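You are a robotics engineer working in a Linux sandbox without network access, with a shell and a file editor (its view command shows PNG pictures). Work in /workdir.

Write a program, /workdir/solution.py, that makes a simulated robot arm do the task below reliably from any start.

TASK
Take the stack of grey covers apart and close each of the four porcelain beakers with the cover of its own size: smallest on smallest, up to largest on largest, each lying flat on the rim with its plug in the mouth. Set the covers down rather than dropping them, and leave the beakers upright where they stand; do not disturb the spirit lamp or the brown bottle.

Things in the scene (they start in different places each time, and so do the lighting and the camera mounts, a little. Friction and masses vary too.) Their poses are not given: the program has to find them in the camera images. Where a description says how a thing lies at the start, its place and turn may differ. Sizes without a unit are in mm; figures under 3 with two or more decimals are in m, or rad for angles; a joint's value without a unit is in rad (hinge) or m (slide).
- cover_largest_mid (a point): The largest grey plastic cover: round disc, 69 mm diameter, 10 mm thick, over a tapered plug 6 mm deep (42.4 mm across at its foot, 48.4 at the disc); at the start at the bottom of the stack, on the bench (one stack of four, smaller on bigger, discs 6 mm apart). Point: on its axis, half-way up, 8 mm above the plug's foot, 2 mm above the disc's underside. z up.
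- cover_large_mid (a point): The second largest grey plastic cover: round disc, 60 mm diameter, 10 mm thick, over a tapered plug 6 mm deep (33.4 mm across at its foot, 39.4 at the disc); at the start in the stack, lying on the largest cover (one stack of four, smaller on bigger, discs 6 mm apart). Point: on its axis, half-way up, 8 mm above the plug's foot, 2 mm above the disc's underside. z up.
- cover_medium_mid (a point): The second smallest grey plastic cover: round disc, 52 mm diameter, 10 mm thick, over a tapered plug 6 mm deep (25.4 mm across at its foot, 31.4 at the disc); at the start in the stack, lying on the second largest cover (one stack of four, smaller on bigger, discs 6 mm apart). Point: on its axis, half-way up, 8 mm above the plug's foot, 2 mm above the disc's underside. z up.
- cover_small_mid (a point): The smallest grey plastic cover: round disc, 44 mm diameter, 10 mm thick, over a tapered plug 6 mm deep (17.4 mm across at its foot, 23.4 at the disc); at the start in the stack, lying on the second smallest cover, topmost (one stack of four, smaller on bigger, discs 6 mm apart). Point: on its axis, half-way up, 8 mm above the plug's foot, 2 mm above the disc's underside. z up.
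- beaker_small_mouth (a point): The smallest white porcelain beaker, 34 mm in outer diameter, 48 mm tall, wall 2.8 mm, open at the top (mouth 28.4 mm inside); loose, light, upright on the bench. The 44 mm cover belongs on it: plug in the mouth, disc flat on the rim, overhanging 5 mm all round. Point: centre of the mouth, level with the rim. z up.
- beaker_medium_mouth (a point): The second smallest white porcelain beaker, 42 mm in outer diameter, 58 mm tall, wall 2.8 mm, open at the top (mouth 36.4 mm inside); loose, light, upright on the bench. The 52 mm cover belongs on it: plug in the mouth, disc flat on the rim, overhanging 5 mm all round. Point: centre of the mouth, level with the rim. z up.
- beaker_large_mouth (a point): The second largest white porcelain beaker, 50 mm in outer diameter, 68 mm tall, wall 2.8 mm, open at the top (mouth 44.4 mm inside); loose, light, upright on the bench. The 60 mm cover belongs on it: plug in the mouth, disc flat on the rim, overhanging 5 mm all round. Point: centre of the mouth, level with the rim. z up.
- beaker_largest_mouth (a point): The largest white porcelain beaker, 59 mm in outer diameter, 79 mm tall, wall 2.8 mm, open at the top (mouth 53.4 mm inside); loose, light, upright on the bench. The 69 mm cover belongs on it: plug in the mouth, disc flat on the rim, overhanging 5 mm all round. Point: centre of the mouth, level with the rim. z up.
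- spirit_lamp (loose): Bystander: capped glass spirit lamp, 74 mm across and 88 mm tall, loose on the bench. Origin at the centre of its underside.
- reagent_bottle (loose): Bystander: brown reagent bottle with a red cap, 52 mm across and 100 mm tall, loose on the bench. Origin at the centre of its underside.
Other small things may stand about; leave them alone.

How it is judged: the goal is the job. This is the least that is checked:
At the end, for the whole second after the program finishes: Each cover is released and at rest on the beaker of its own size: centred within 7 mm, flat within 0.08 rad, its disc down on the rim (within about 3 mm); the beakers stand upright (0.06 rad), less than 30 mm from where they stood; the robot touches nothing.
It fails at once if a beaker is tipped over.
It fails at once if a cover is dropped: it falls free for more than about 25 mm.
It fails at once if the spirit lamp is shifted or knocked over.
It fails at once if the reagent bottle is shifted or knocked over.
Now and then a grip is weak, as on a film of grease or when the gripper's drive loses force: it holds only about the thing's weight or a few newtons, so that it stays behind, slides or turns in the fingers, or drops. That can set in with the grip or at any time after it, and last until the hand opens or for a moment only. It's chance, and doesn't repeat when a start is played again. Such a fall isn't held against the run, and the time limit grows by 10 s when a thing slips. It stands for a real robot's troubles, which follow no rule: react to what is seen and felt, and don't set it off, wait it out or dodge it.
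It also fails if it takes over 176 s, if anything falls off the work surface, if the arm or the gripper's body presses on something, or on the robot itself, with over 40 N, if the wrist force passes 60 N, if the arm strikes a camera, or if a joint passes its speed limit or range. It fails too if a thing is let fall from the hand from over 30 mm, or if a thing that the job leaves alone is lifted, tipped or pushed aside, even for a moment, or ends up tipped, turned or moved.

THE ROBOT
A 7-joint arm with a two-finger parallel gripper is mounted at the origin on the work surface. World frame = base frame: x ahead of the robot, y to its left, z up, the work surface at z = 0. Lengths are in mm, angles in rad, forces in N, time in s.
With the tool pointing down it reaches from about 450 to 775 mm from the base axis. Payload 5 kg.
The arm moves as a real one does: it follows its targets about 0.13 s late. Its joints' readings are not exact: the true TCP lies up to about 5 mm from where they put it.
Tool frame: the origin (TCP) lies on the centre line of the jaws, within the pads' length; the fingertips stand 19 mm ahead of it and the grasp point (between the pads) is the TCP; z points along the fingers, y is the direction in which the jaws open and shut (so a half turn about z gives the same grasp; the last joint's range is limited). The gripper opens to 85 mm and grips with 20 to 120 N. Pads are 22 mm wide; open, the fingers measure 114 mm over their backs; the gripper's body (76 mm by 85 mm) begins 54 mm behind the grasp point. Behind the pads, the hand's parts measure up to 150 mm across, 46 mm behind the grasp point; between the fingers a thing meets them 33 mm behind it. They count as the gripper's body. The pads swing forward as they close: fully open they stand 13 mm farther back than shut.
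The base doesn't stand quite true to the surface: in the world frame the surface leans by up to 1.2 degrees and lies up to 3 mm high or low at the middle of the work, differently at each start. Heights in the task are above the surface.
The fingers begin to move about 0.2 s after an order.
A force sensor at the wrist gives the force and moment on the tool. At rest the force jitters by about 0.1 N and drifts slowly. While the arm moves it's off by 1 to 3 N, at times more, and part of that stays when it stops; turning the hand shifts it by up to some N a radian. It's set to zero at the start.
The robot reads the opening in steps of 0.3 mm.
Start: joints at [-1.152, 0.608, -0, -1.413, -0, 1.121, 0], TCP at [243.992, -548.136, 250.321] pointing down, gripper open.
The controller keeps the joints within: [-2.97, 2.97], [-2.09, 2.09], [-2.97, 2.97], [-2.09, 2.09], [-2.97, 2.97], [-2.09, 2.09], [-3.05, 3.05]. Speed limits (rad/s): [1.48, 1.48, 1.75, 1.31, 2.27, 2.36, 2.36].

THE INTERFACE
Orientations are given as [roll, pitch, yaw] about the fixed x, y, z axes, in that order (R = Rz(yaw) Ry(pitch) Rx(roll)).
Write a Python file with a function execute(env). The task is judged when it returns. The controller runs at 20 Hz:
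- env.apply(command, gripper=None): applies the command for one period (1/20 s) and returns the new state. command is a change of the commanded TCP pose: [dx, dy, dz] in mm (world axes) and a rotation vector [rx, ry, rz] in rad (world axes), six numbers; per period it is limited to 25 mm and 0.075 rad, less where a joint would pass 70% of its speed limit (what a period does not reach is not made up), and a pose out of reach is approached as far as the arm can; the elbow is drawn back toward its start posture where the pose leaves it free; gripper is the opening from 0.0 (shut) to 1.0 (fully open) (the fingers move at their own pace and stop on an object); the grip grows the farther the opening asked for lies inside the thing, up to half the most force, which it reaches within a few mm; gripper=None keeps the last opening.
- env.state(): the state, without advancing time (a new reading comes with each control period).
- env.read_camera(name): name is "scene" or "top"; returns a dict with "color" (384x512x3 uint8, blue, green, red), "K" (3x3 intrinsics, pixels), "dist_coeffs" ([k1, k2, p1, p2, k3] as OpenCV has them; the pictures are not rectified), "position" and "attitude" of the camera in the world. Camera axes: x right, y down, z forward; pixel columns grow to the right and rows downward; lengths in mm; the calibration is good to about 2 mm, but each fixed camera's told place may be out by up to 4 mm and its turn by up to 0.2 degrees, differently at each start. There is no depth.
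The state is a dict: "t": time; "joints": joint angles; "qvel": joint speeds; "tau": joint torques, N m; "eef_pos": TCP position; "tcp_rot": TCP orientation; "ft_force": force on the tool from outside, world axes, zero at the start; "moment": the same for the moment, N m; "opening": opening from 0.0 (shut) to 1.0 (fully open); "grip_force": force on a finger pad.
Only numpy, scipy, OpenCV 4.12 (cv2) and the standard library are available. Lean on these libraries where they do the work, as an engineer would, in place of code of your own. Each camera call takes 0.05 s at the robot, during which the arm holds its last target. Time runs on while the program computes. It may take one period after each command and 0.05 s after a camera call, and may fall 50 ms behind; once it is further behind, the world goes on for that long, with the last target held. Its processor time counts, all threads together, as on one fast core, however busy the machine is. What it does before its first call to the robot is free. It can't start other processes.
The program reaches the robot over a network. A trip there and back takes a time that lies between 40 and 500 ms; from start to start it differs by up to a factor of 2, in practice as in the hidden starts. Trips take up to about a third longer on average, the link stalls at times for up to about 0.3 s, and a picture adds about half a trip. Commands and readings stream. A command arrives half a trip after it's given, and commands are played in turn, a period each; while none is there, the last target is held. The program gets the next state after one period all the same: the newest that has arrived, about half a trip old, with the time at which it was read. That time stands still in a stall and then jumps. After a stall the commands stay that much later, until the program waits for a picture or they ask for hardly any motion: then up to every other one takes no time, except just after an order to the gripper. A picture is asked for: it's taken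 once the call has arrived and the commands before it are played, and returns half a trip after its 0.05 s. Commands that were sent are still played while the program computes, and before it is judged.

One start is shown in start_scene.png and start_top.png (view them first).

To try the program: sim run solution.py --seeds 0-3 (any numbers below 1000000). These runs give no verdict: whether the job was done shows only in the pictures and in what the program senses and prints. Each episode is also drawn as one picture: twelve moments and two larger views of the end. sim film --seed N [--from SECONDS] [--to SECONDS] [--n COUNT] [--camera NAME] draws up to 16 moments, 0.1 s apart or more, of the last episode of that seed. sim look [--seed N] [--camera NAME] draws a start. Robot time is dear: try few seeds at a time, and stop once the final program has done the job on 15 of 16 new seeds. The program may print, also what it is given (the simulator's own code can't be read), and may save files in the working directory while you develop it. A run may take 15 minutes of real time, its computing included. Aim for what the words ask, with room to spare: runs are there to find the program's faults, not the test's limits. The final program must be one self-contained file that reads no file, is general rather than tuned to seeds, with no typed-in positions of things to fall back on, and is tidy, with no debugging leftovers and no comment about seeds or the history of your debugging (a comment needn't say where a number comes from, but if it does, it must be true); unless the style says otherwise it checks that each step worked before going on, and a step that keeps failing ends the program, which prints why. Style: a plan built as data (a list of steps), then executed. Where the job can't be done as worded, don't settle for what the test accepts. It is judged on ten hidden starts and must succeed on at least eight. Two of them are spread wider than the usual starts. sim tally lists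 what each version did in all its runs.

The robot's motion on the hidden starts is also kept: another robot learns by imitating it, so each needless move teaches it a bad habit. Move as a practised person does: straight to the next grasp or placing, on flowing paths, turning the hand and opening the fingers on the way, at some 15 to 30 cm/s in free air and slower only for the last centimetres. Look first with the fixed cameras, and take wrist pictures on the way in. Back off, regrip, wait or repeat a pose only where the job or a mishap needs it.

View /workdir/start_scene.png

View /workdir/start_top.png

```bash
cd /workdir; ls -la; sim --help; nproc; python3 -c "import cv2,scipy,numpy;print(cv2.__version__,scipy.__version__,numpy.__version__)"
```

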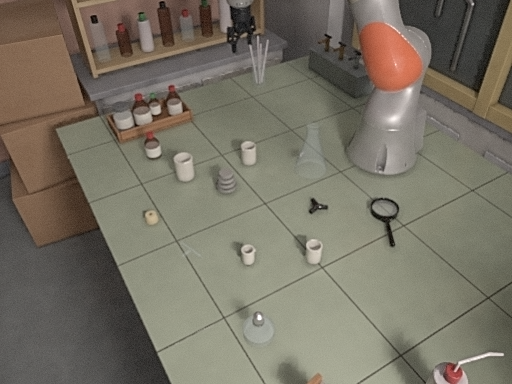

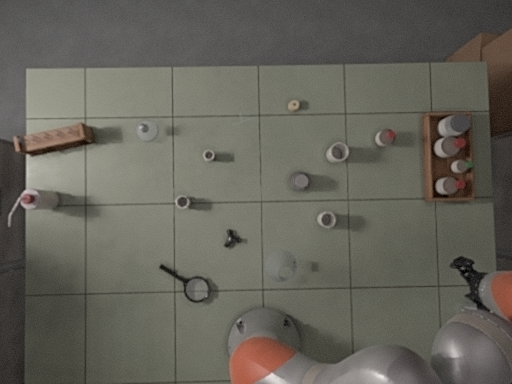

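```text
total 564
drwxr-xr-x  3 agent agent   4096 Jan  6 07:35 .
drwxr-xr-x 23 root  root    4096 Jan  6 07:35 ..
drwxr-xr-x  2 agent agent   4096 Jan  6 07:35 pics
-rw-r--r--  1 agent agent 302445 Jan  1  1970 start_scene.png
-rw-r--r--  1 agent agent 260506 Jan  1  1970 start_top.png
usage: sim [-h] {run,look,film,tally} ...

positional arguments:
  {run,look,film,tally}

options:
  -h, --help            show this help message and exit
4
4.12.0 1.16.1 2.3.5
```

```bash
cd /workdir; sim run --help; sim look --help; sim film --help; sim tally; ls pics
cat > probe.py <<'E'
import numpy as np, pickle, time, os
def execute(env):
    s=env.state(); print(s)
    d={'state':s}
    for n in ('scene','top'):
        d[n]=[env.read_camera(n) for i in range(4)]
        print(n,{k:v for k,v in d[n][0].items() if k!='color'}, env.state()['t'])
    os.makedirs('data',exist_ok=True)
    i=len(os.listdir('data'))
    pickle.dump(d,open('data/p_%d_%d.pkl'%(int(time.time()*1000)%10**9,os.getpid()),'wb'))
E
sim run probe.py --seeds 0; ls -la data pics
```

```text
usage: sim run [-h] [--seeds SEEDS] [--film] program

positional arguments:
  program

options:
  -h, --help     show this help message and exit
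  --seeds SEEDS
  --film
usage: sim look [-h] [--seed SEED] [--camera CAMERA]

options:
  -h, --help       show this help message and exit
  --seed SEED
  --camera CAMERA
usage: sim film [-h] [--seed SEED] [--from START] [--to STOP] [--n N]
                [--camera CAMERA]

options:
  -h, --help       show this help message and exit
  --seed SEED
  --from START
  --to STOP
  --n N
  --camera CAMERA
no runs yet
seed 0: ran (3.37 s)
  peaks (forces smoothed over 0.04 s; joint_speed as a share of its limit): {'wrist_N': 0.04, 'joint_speed': 0.0}
  printed:
    {'t': 0.0, 'joints': array([-1.15200519e+00,  6.07797084e-01,  1.00438743e-05, -1.41319763e+00,
            1.90896522e-09,  1.12058714e+00,  9.85401781e-06]), 'qvel': array([-4.28983833e-03, -1.27663494e-03, -2.92524501e-03, -2.72535237e-05,
            1.80394967e-03,  5.55727939e-03,  5.35066131e-04]), 'tau': array([-2.26768299e-01, -5.79092767e+01, -6.38872786e-01,  2.39737917e+01,
           -6.56063025e-01, -1.51251814e-02,  6.29572701e-03]), 'eef_pos': array([ 243.9959556 , -548.13981505,  250.32369734]), 'tcp_rot': array([-3.14158692e+00, -1.07975024e-05, -1.15200680e+00]), 'ft_force': array([0., 0., 0.]), 'moment': array([-0.00263328, -0.0017033 , -0.00396087]), 'grip_force': 0.0, 'opening': 1.001592505854801}
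    scene {'K': array([[446.32376695,   0.        , 261.92246823],
           [  0.        , 446.32376695, 195.06317457],
           [  0.        ,   0.        ,   1.        ]]), 'dist_coeffs': array([-0.00830759,  0.        ,  0.        ,  0.        ,  0.        ]), 'position': array([ 996.55895764,  881.55047948, 1004.32882842]), 'attitude': array([-2.34311519, -0.01269807,  2.63570929])} 0.975
    top {'K': array([[412.42574996,   0.        , 250.60937479],
           [  0.        , 412.42574996, 191.05253092],
           [  0.        ,   0.        ,   1.        ]]), 'dist_coeffs': array([0.02038196, 0.        , 0.        , 0.        , 0.        ]), 'position': array([ 428.68905764,   18.07222973, 1418.93863681]), 'attitude': array([-3.062578  ,  0.00939854, -1.57672941])} 1.9917
1 run
data:
total 4620
drwxr-xr-x 2 agent agent    4096 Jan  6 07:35 .
drwxr-xr-x 4 agent agent    4096 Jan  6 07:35 ..
-rw-r--r-- 1 agent agent 4722164 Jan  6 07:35 p_220944081_881.pkl

pics:
total 8
drwxr-xr-x 2 agent agent 4096 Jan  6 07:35 .
drwxr-xr-x 4 agent agent 4096 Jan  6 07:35 ..
```

```bash
cd /workdir; mv data/p_* data/s0.pkl; for s in 1 2 3 4 5 6 7; do sim run probe.py --seeds $s | grep -E "seed|\} [0-9]" | cut -c1-200; mv data/p_* data/s$s.pkl; done; sim look --seed 1; sim look --seed 1 --camera wrist; ls pics
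cat > v.py <<'E'
import pickle,cv2,numpy as np
ims=[]
for s in range(8):
    d=pickle.load(open(f'data/s{s}.pkl','rb'))
    print(s,[ (d[n][0]['position'].round(),d[n][0]['attitude'].round(3),d[n][0]['K'][0,0].round(),d[n][0]['dist_coeffs'][0].round(3)) for n in('scene','top')])
    ims.append(np.hstack([d[n][0]['color'] for n in('scene','top')]))
    print(np.std(np.array([c['color'] for c in d['top']],float),axis=0,ddof=1).mean())
cv2.imwrite('a.png',np.vstack([np.hstack(ims[i:i+2]) for i in (0,2,4,6)]))
E
python3 v.py
```

View /workdir/a.png

```text
seed 1: ran (3.03 s)
           [  0.        ,   0.        ,   1.        ]]), 'dist_coeffs': array([-0.00830759,  0.        ,  0.        ,  0.        ,  0.        ]), 'position': array([1014.31639395,  869.46768815,  948.
           [  0.        ,   0.        ,   1.        ]]), 'dist_coeffs': array([0.02038196, 0.        , 0.        , 0.        , 0.        ]), 'position': array([ 436.14341467,   44.94712104, 1441.29893
seed 2: ran (3.14 s)
           [  0.        ,   0.        ,   1.        ]]), 'dist_coeffs': array([-0.00830759,  0.        ,  0.        ,  0.        ,  0.        ]), 'position': array([1012.08245802,  884.93276586,  992.
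           [  0.        ,   0.        ,   1.        ]]), 'dist_coeffs': array([0.02038196, 0.        , 0.        , 0.        , 0.        ]), 'position': array([ 416.70982579,   40.7618942 , 1443.49312
seed 3: ran (3.38 s)
           [  0.        ,   0.        ,   1.        ]]), 'dist_coeffs': array([-0.00830759,  0.        ,  0.        ,  0.        ,  0.        ]), 'position': array([995.12791874, 875.64874638, 993.222
           [  0.        ,   0.        ,   1.        ]]), 'dist_coeffs': array([0.02038196, 0.        , 0.        , 0.        , 0.        ]), 'position': array([ 407.49098755,   36.3766671 , 1438.97722
seed 4: ran (3.11 s)
           [  0.        ,   0.        ,   1.        ]]), 'dist_coeffs': array([-0.00830759,  0.        ,  0.        ,  0.        ,  0.        ]), 'position': array([1023.08966601,  910.37771081,  973.
           [  0.        ,   0.        ,   1.        ]]), 'dist_coeffs': array([0.02038196, 0.        , 0.        , 0.        , 0.        ]), 'position': array([ 431.38509173,   36.42552755, 1445.90480
seed 5: ran (2.88 s)
           [  0.        ,   0.        ,   1.        ]]), 'dist_coeffs': array([-0.00830759,  0.        ,  0.        ,  0.        ,  0.        ]), 'position': array([1002.05599907,  861.5253146 ,  993.
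           [  0.        ,   0.        ,   1.        ]]), 'dist_coeffs': array([0.02038196, 0.        , 0.        , 0.        , 0.        ]), 'position': array([ 423.53727651,   30.69944402, 1428.93664
seed 6: ran (3.08 s)
           [  0.        ,   0.        ,   1.        ]]), 'dist_coeffs': array([-0.00830759,  0.        ,  0.        ,  0.        ,  0.        ]), 'position': array([1011.72281818,  880.03768281,  984.
           [  0.        ,   0.        ,   1.        ]]), 'dist_coeffs': array([0.02038196, 0.        , 0.        , 0.        , 0.        ]), 'position': array([ 471.18284834,   23.83102659, 1433.95878
seed 7: ran (2.82 s)
           [  0.        ,   0.        ,   1.        ]]), 'dist_coeffs': array([-0.00830759,  0.        ,  0.        ,  0.        ,  0.        ]), 'position': array([980.0126159 , 859.89222592, 974.872
           [  0.        ,   0.        ,   1.        ]]), 'dist_coeffs': array([0.02038196, 0.        , 0.        , 0.        , 0.        ]), 'position': array([ 398.55302218,   12.47595413, 1421.91581
picture: /workdir/pics/look_1.png
look_1.png
0 [(array([ 997.,  882., 1004.]), array([-2.343, -0.013,  2.636]), np.float64(446.0), np.float64(-0.008)), (array([ 429.,   18., 1419.]), array([-3.063,  0.009, -1.577]), np.float64(412.0), np.float64(0.02))]
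2.3172707861285127
1 [(array([1014.,  869.,  949.]), array([-2.319, -0.019,  2.618]), np.float64(446.0), np.float64(-0.008)), (array([ 436.,   45., 1441.]), array([-3.072e+00, -1.000e-03, -1.591e+00]), np.float64(412.0), np.float64(0.02))]
2.3398565400456213
2 [(array([1012.,  885.,  992.]), array([-2.332,  0.015,  2.618]), np.float64(446.0), np.float64(-0.008)), (array([ 417.,   41., 1443.]), array([-3.056, -0.009, -1.558]), np.float64(412.0), np.float64(0.02))]
2.260569789286423
3 [(array([995., 876., 993.]), array([-2.342,  0.02 ,  2.623]), np.float64(446.0), np.float64(-0.008)), (array([ 407.,   36., 1439.]), array([-3.063,  0.013, -1.547]), np.float64(412.0), np.float64(0.02))]
2.277718493588129
4 [(array([1023.,  910.,  974.]), array([-2.304, -0.003,  2.602]), np.float64(446.0), np.float64(-0.008)), (array([ 431.,   36., 1446.]), array([-3.062,  0.011, -1.556]), np.float64(412.0), np.float64(0.02))]
2.2812418856739916
5 [(array([1002.,  862.,  994.]), array([-2.338, -0.026,  2.662]), np.float64(446.0), np.float64(-0.008)), (array([ 424.,   31., 1429.]), array([-3.068e+00,  3.000e-03, -1.586e+00]), np.float64(412.0), np.float64(0.02))]
2.2504855247919777
6 [(array([1012.,  880.,  984.]), array([-2.333, -0.016,  2.627]), np.float64(446.0), np.float64(-0.008)), (array([ 471.,   24., 1434.]), array([-3.091,  0.004, -1.561]), np.float64(412.0), np.float64(0.02))]
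2.3695053348890274
7 [(array([980., 860., 975.]), array([-2.336,  0.019,  2.625]), np.float64(446.0), np.float64(-0.008)), (array([ 399.,   12., 1422.]), array([-3.042,  0.028, -1.543]), np.float64(412.0), np.float64(0.02))]
2.268627575302589
refused: cameras: scene, top
```

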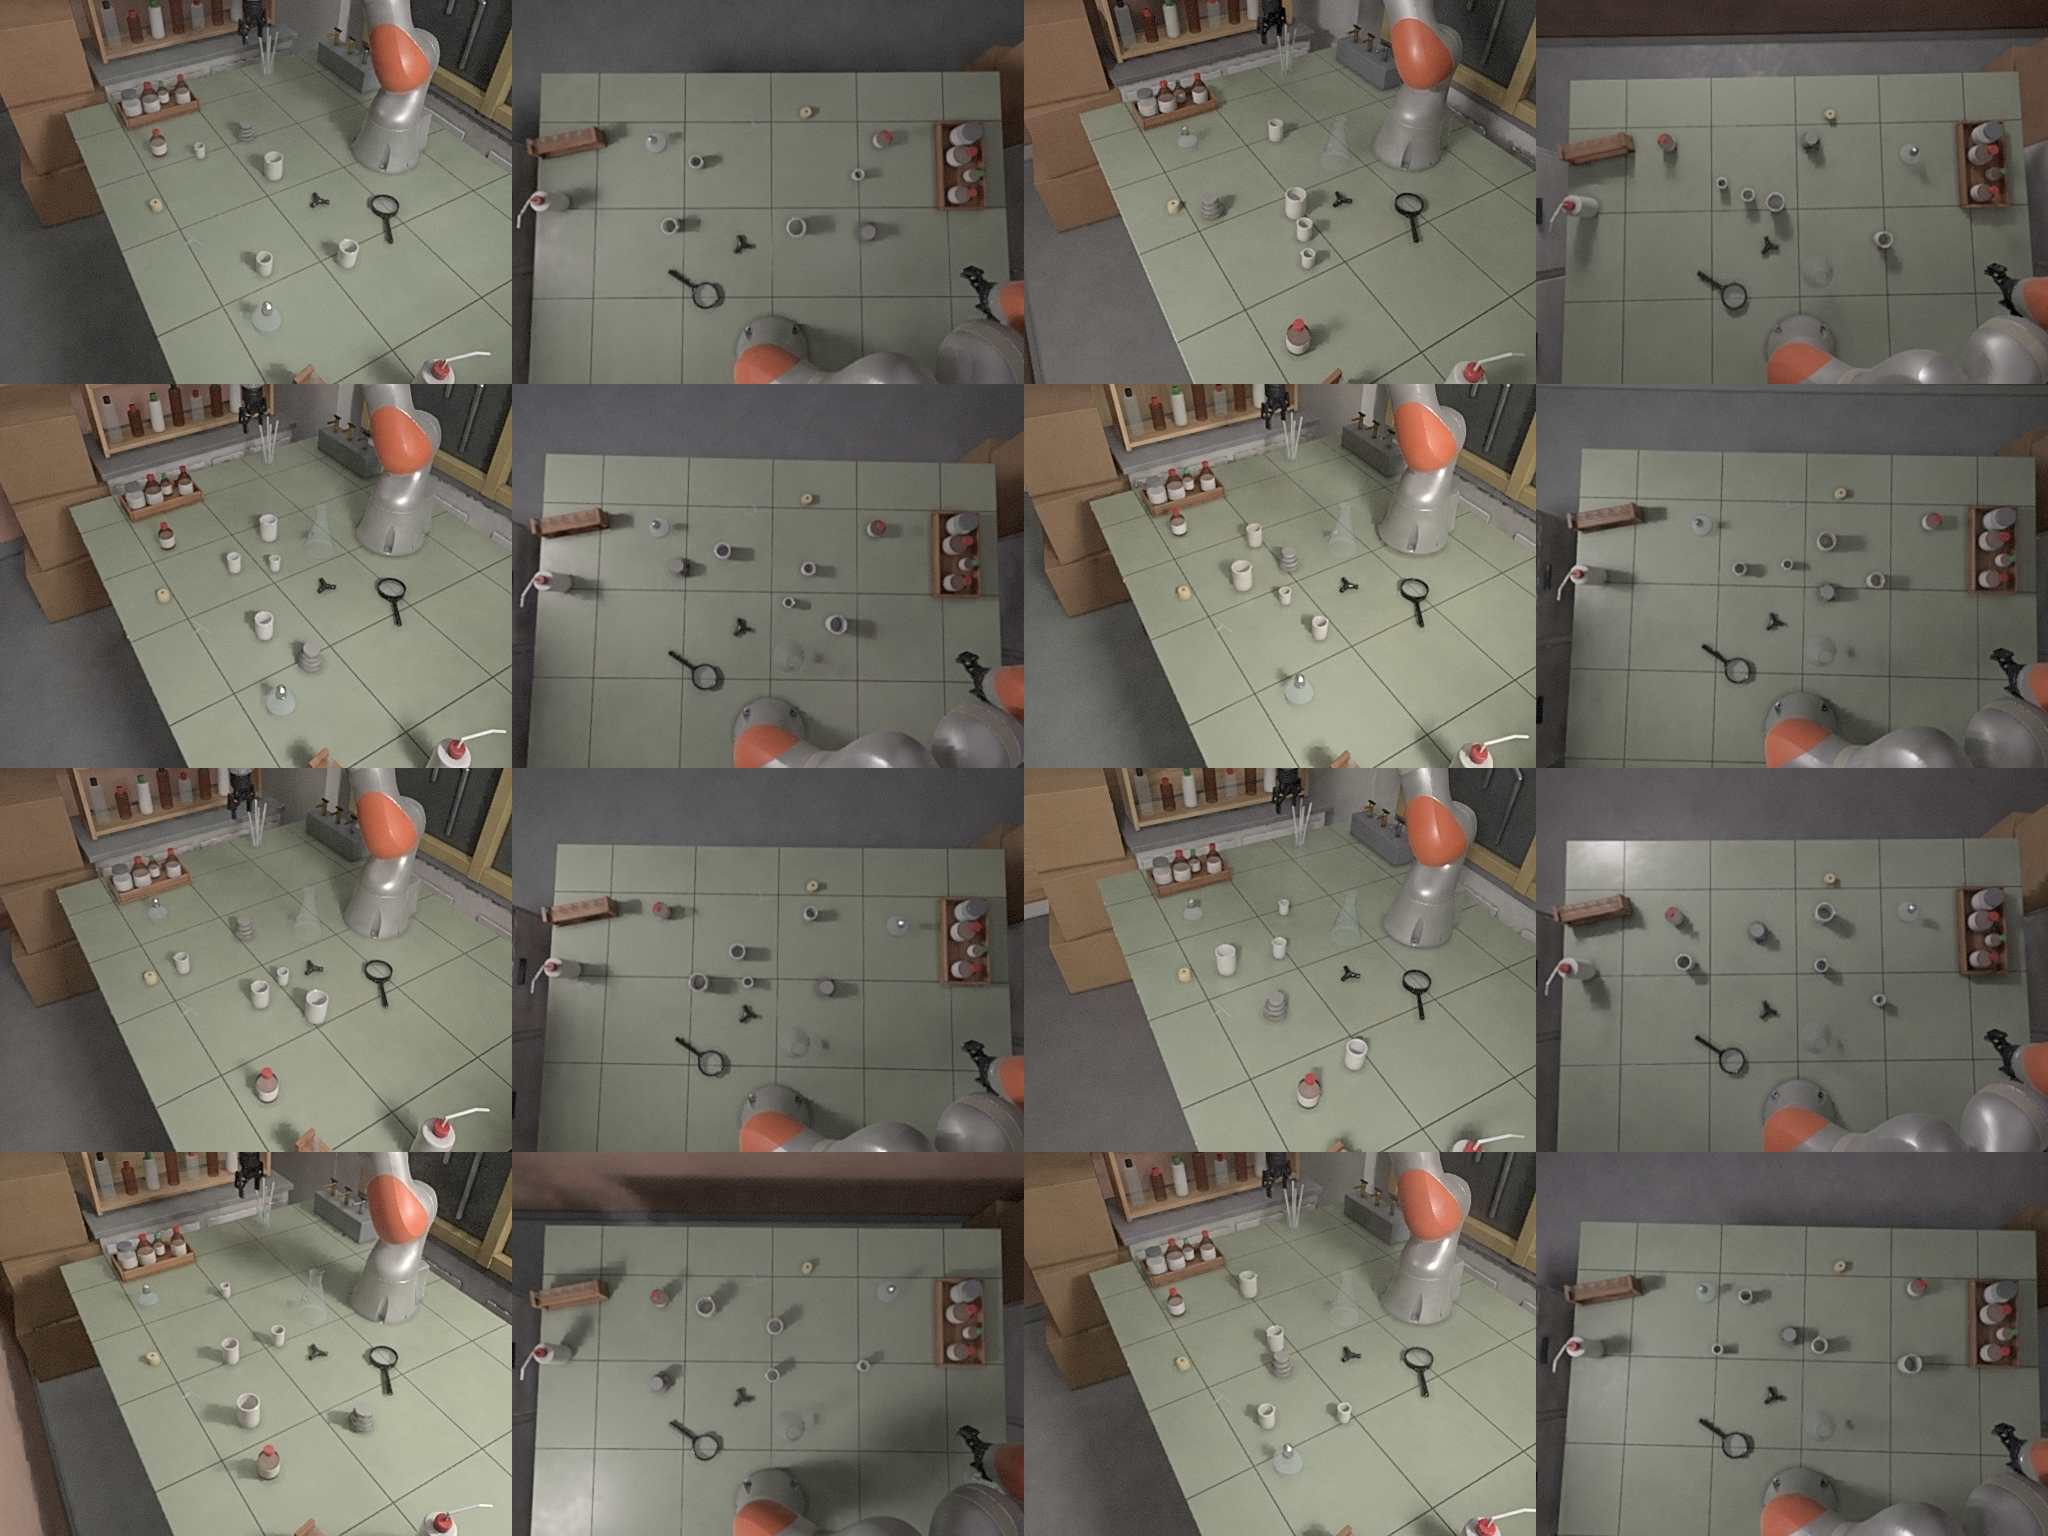

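```bash
cd /workdir; cat > v2.py <<'E'
import pickle,cv2,numpy as np
out=[]
for s,(a,b) in {7:((200,150),(230,150)),4:((220,180),(170,170)),0:((180,105),(270,160))}.items():
    d=pickle.load(open(f'data/s{s}.pkl','rb'))
    r=[]
    for n,(x,y) in zip(('scene','top'),(a,b)):
        im=np.mean([c['color'] for c in d[n]],axis=0)
        if n=='top': im=im*1.4
        r.append(cv2.resize(im[y:y+85,x:x+130].clip(0,255).astype('uint8'),None,fx=7,fy=7,interpolation=cv2.INTER_CUBIC))
    out.append(np.hstack(r))
cv2.imwrite('a.png',np.vstack(out))
E
python3 v2.py
```

View /workdir/a.png

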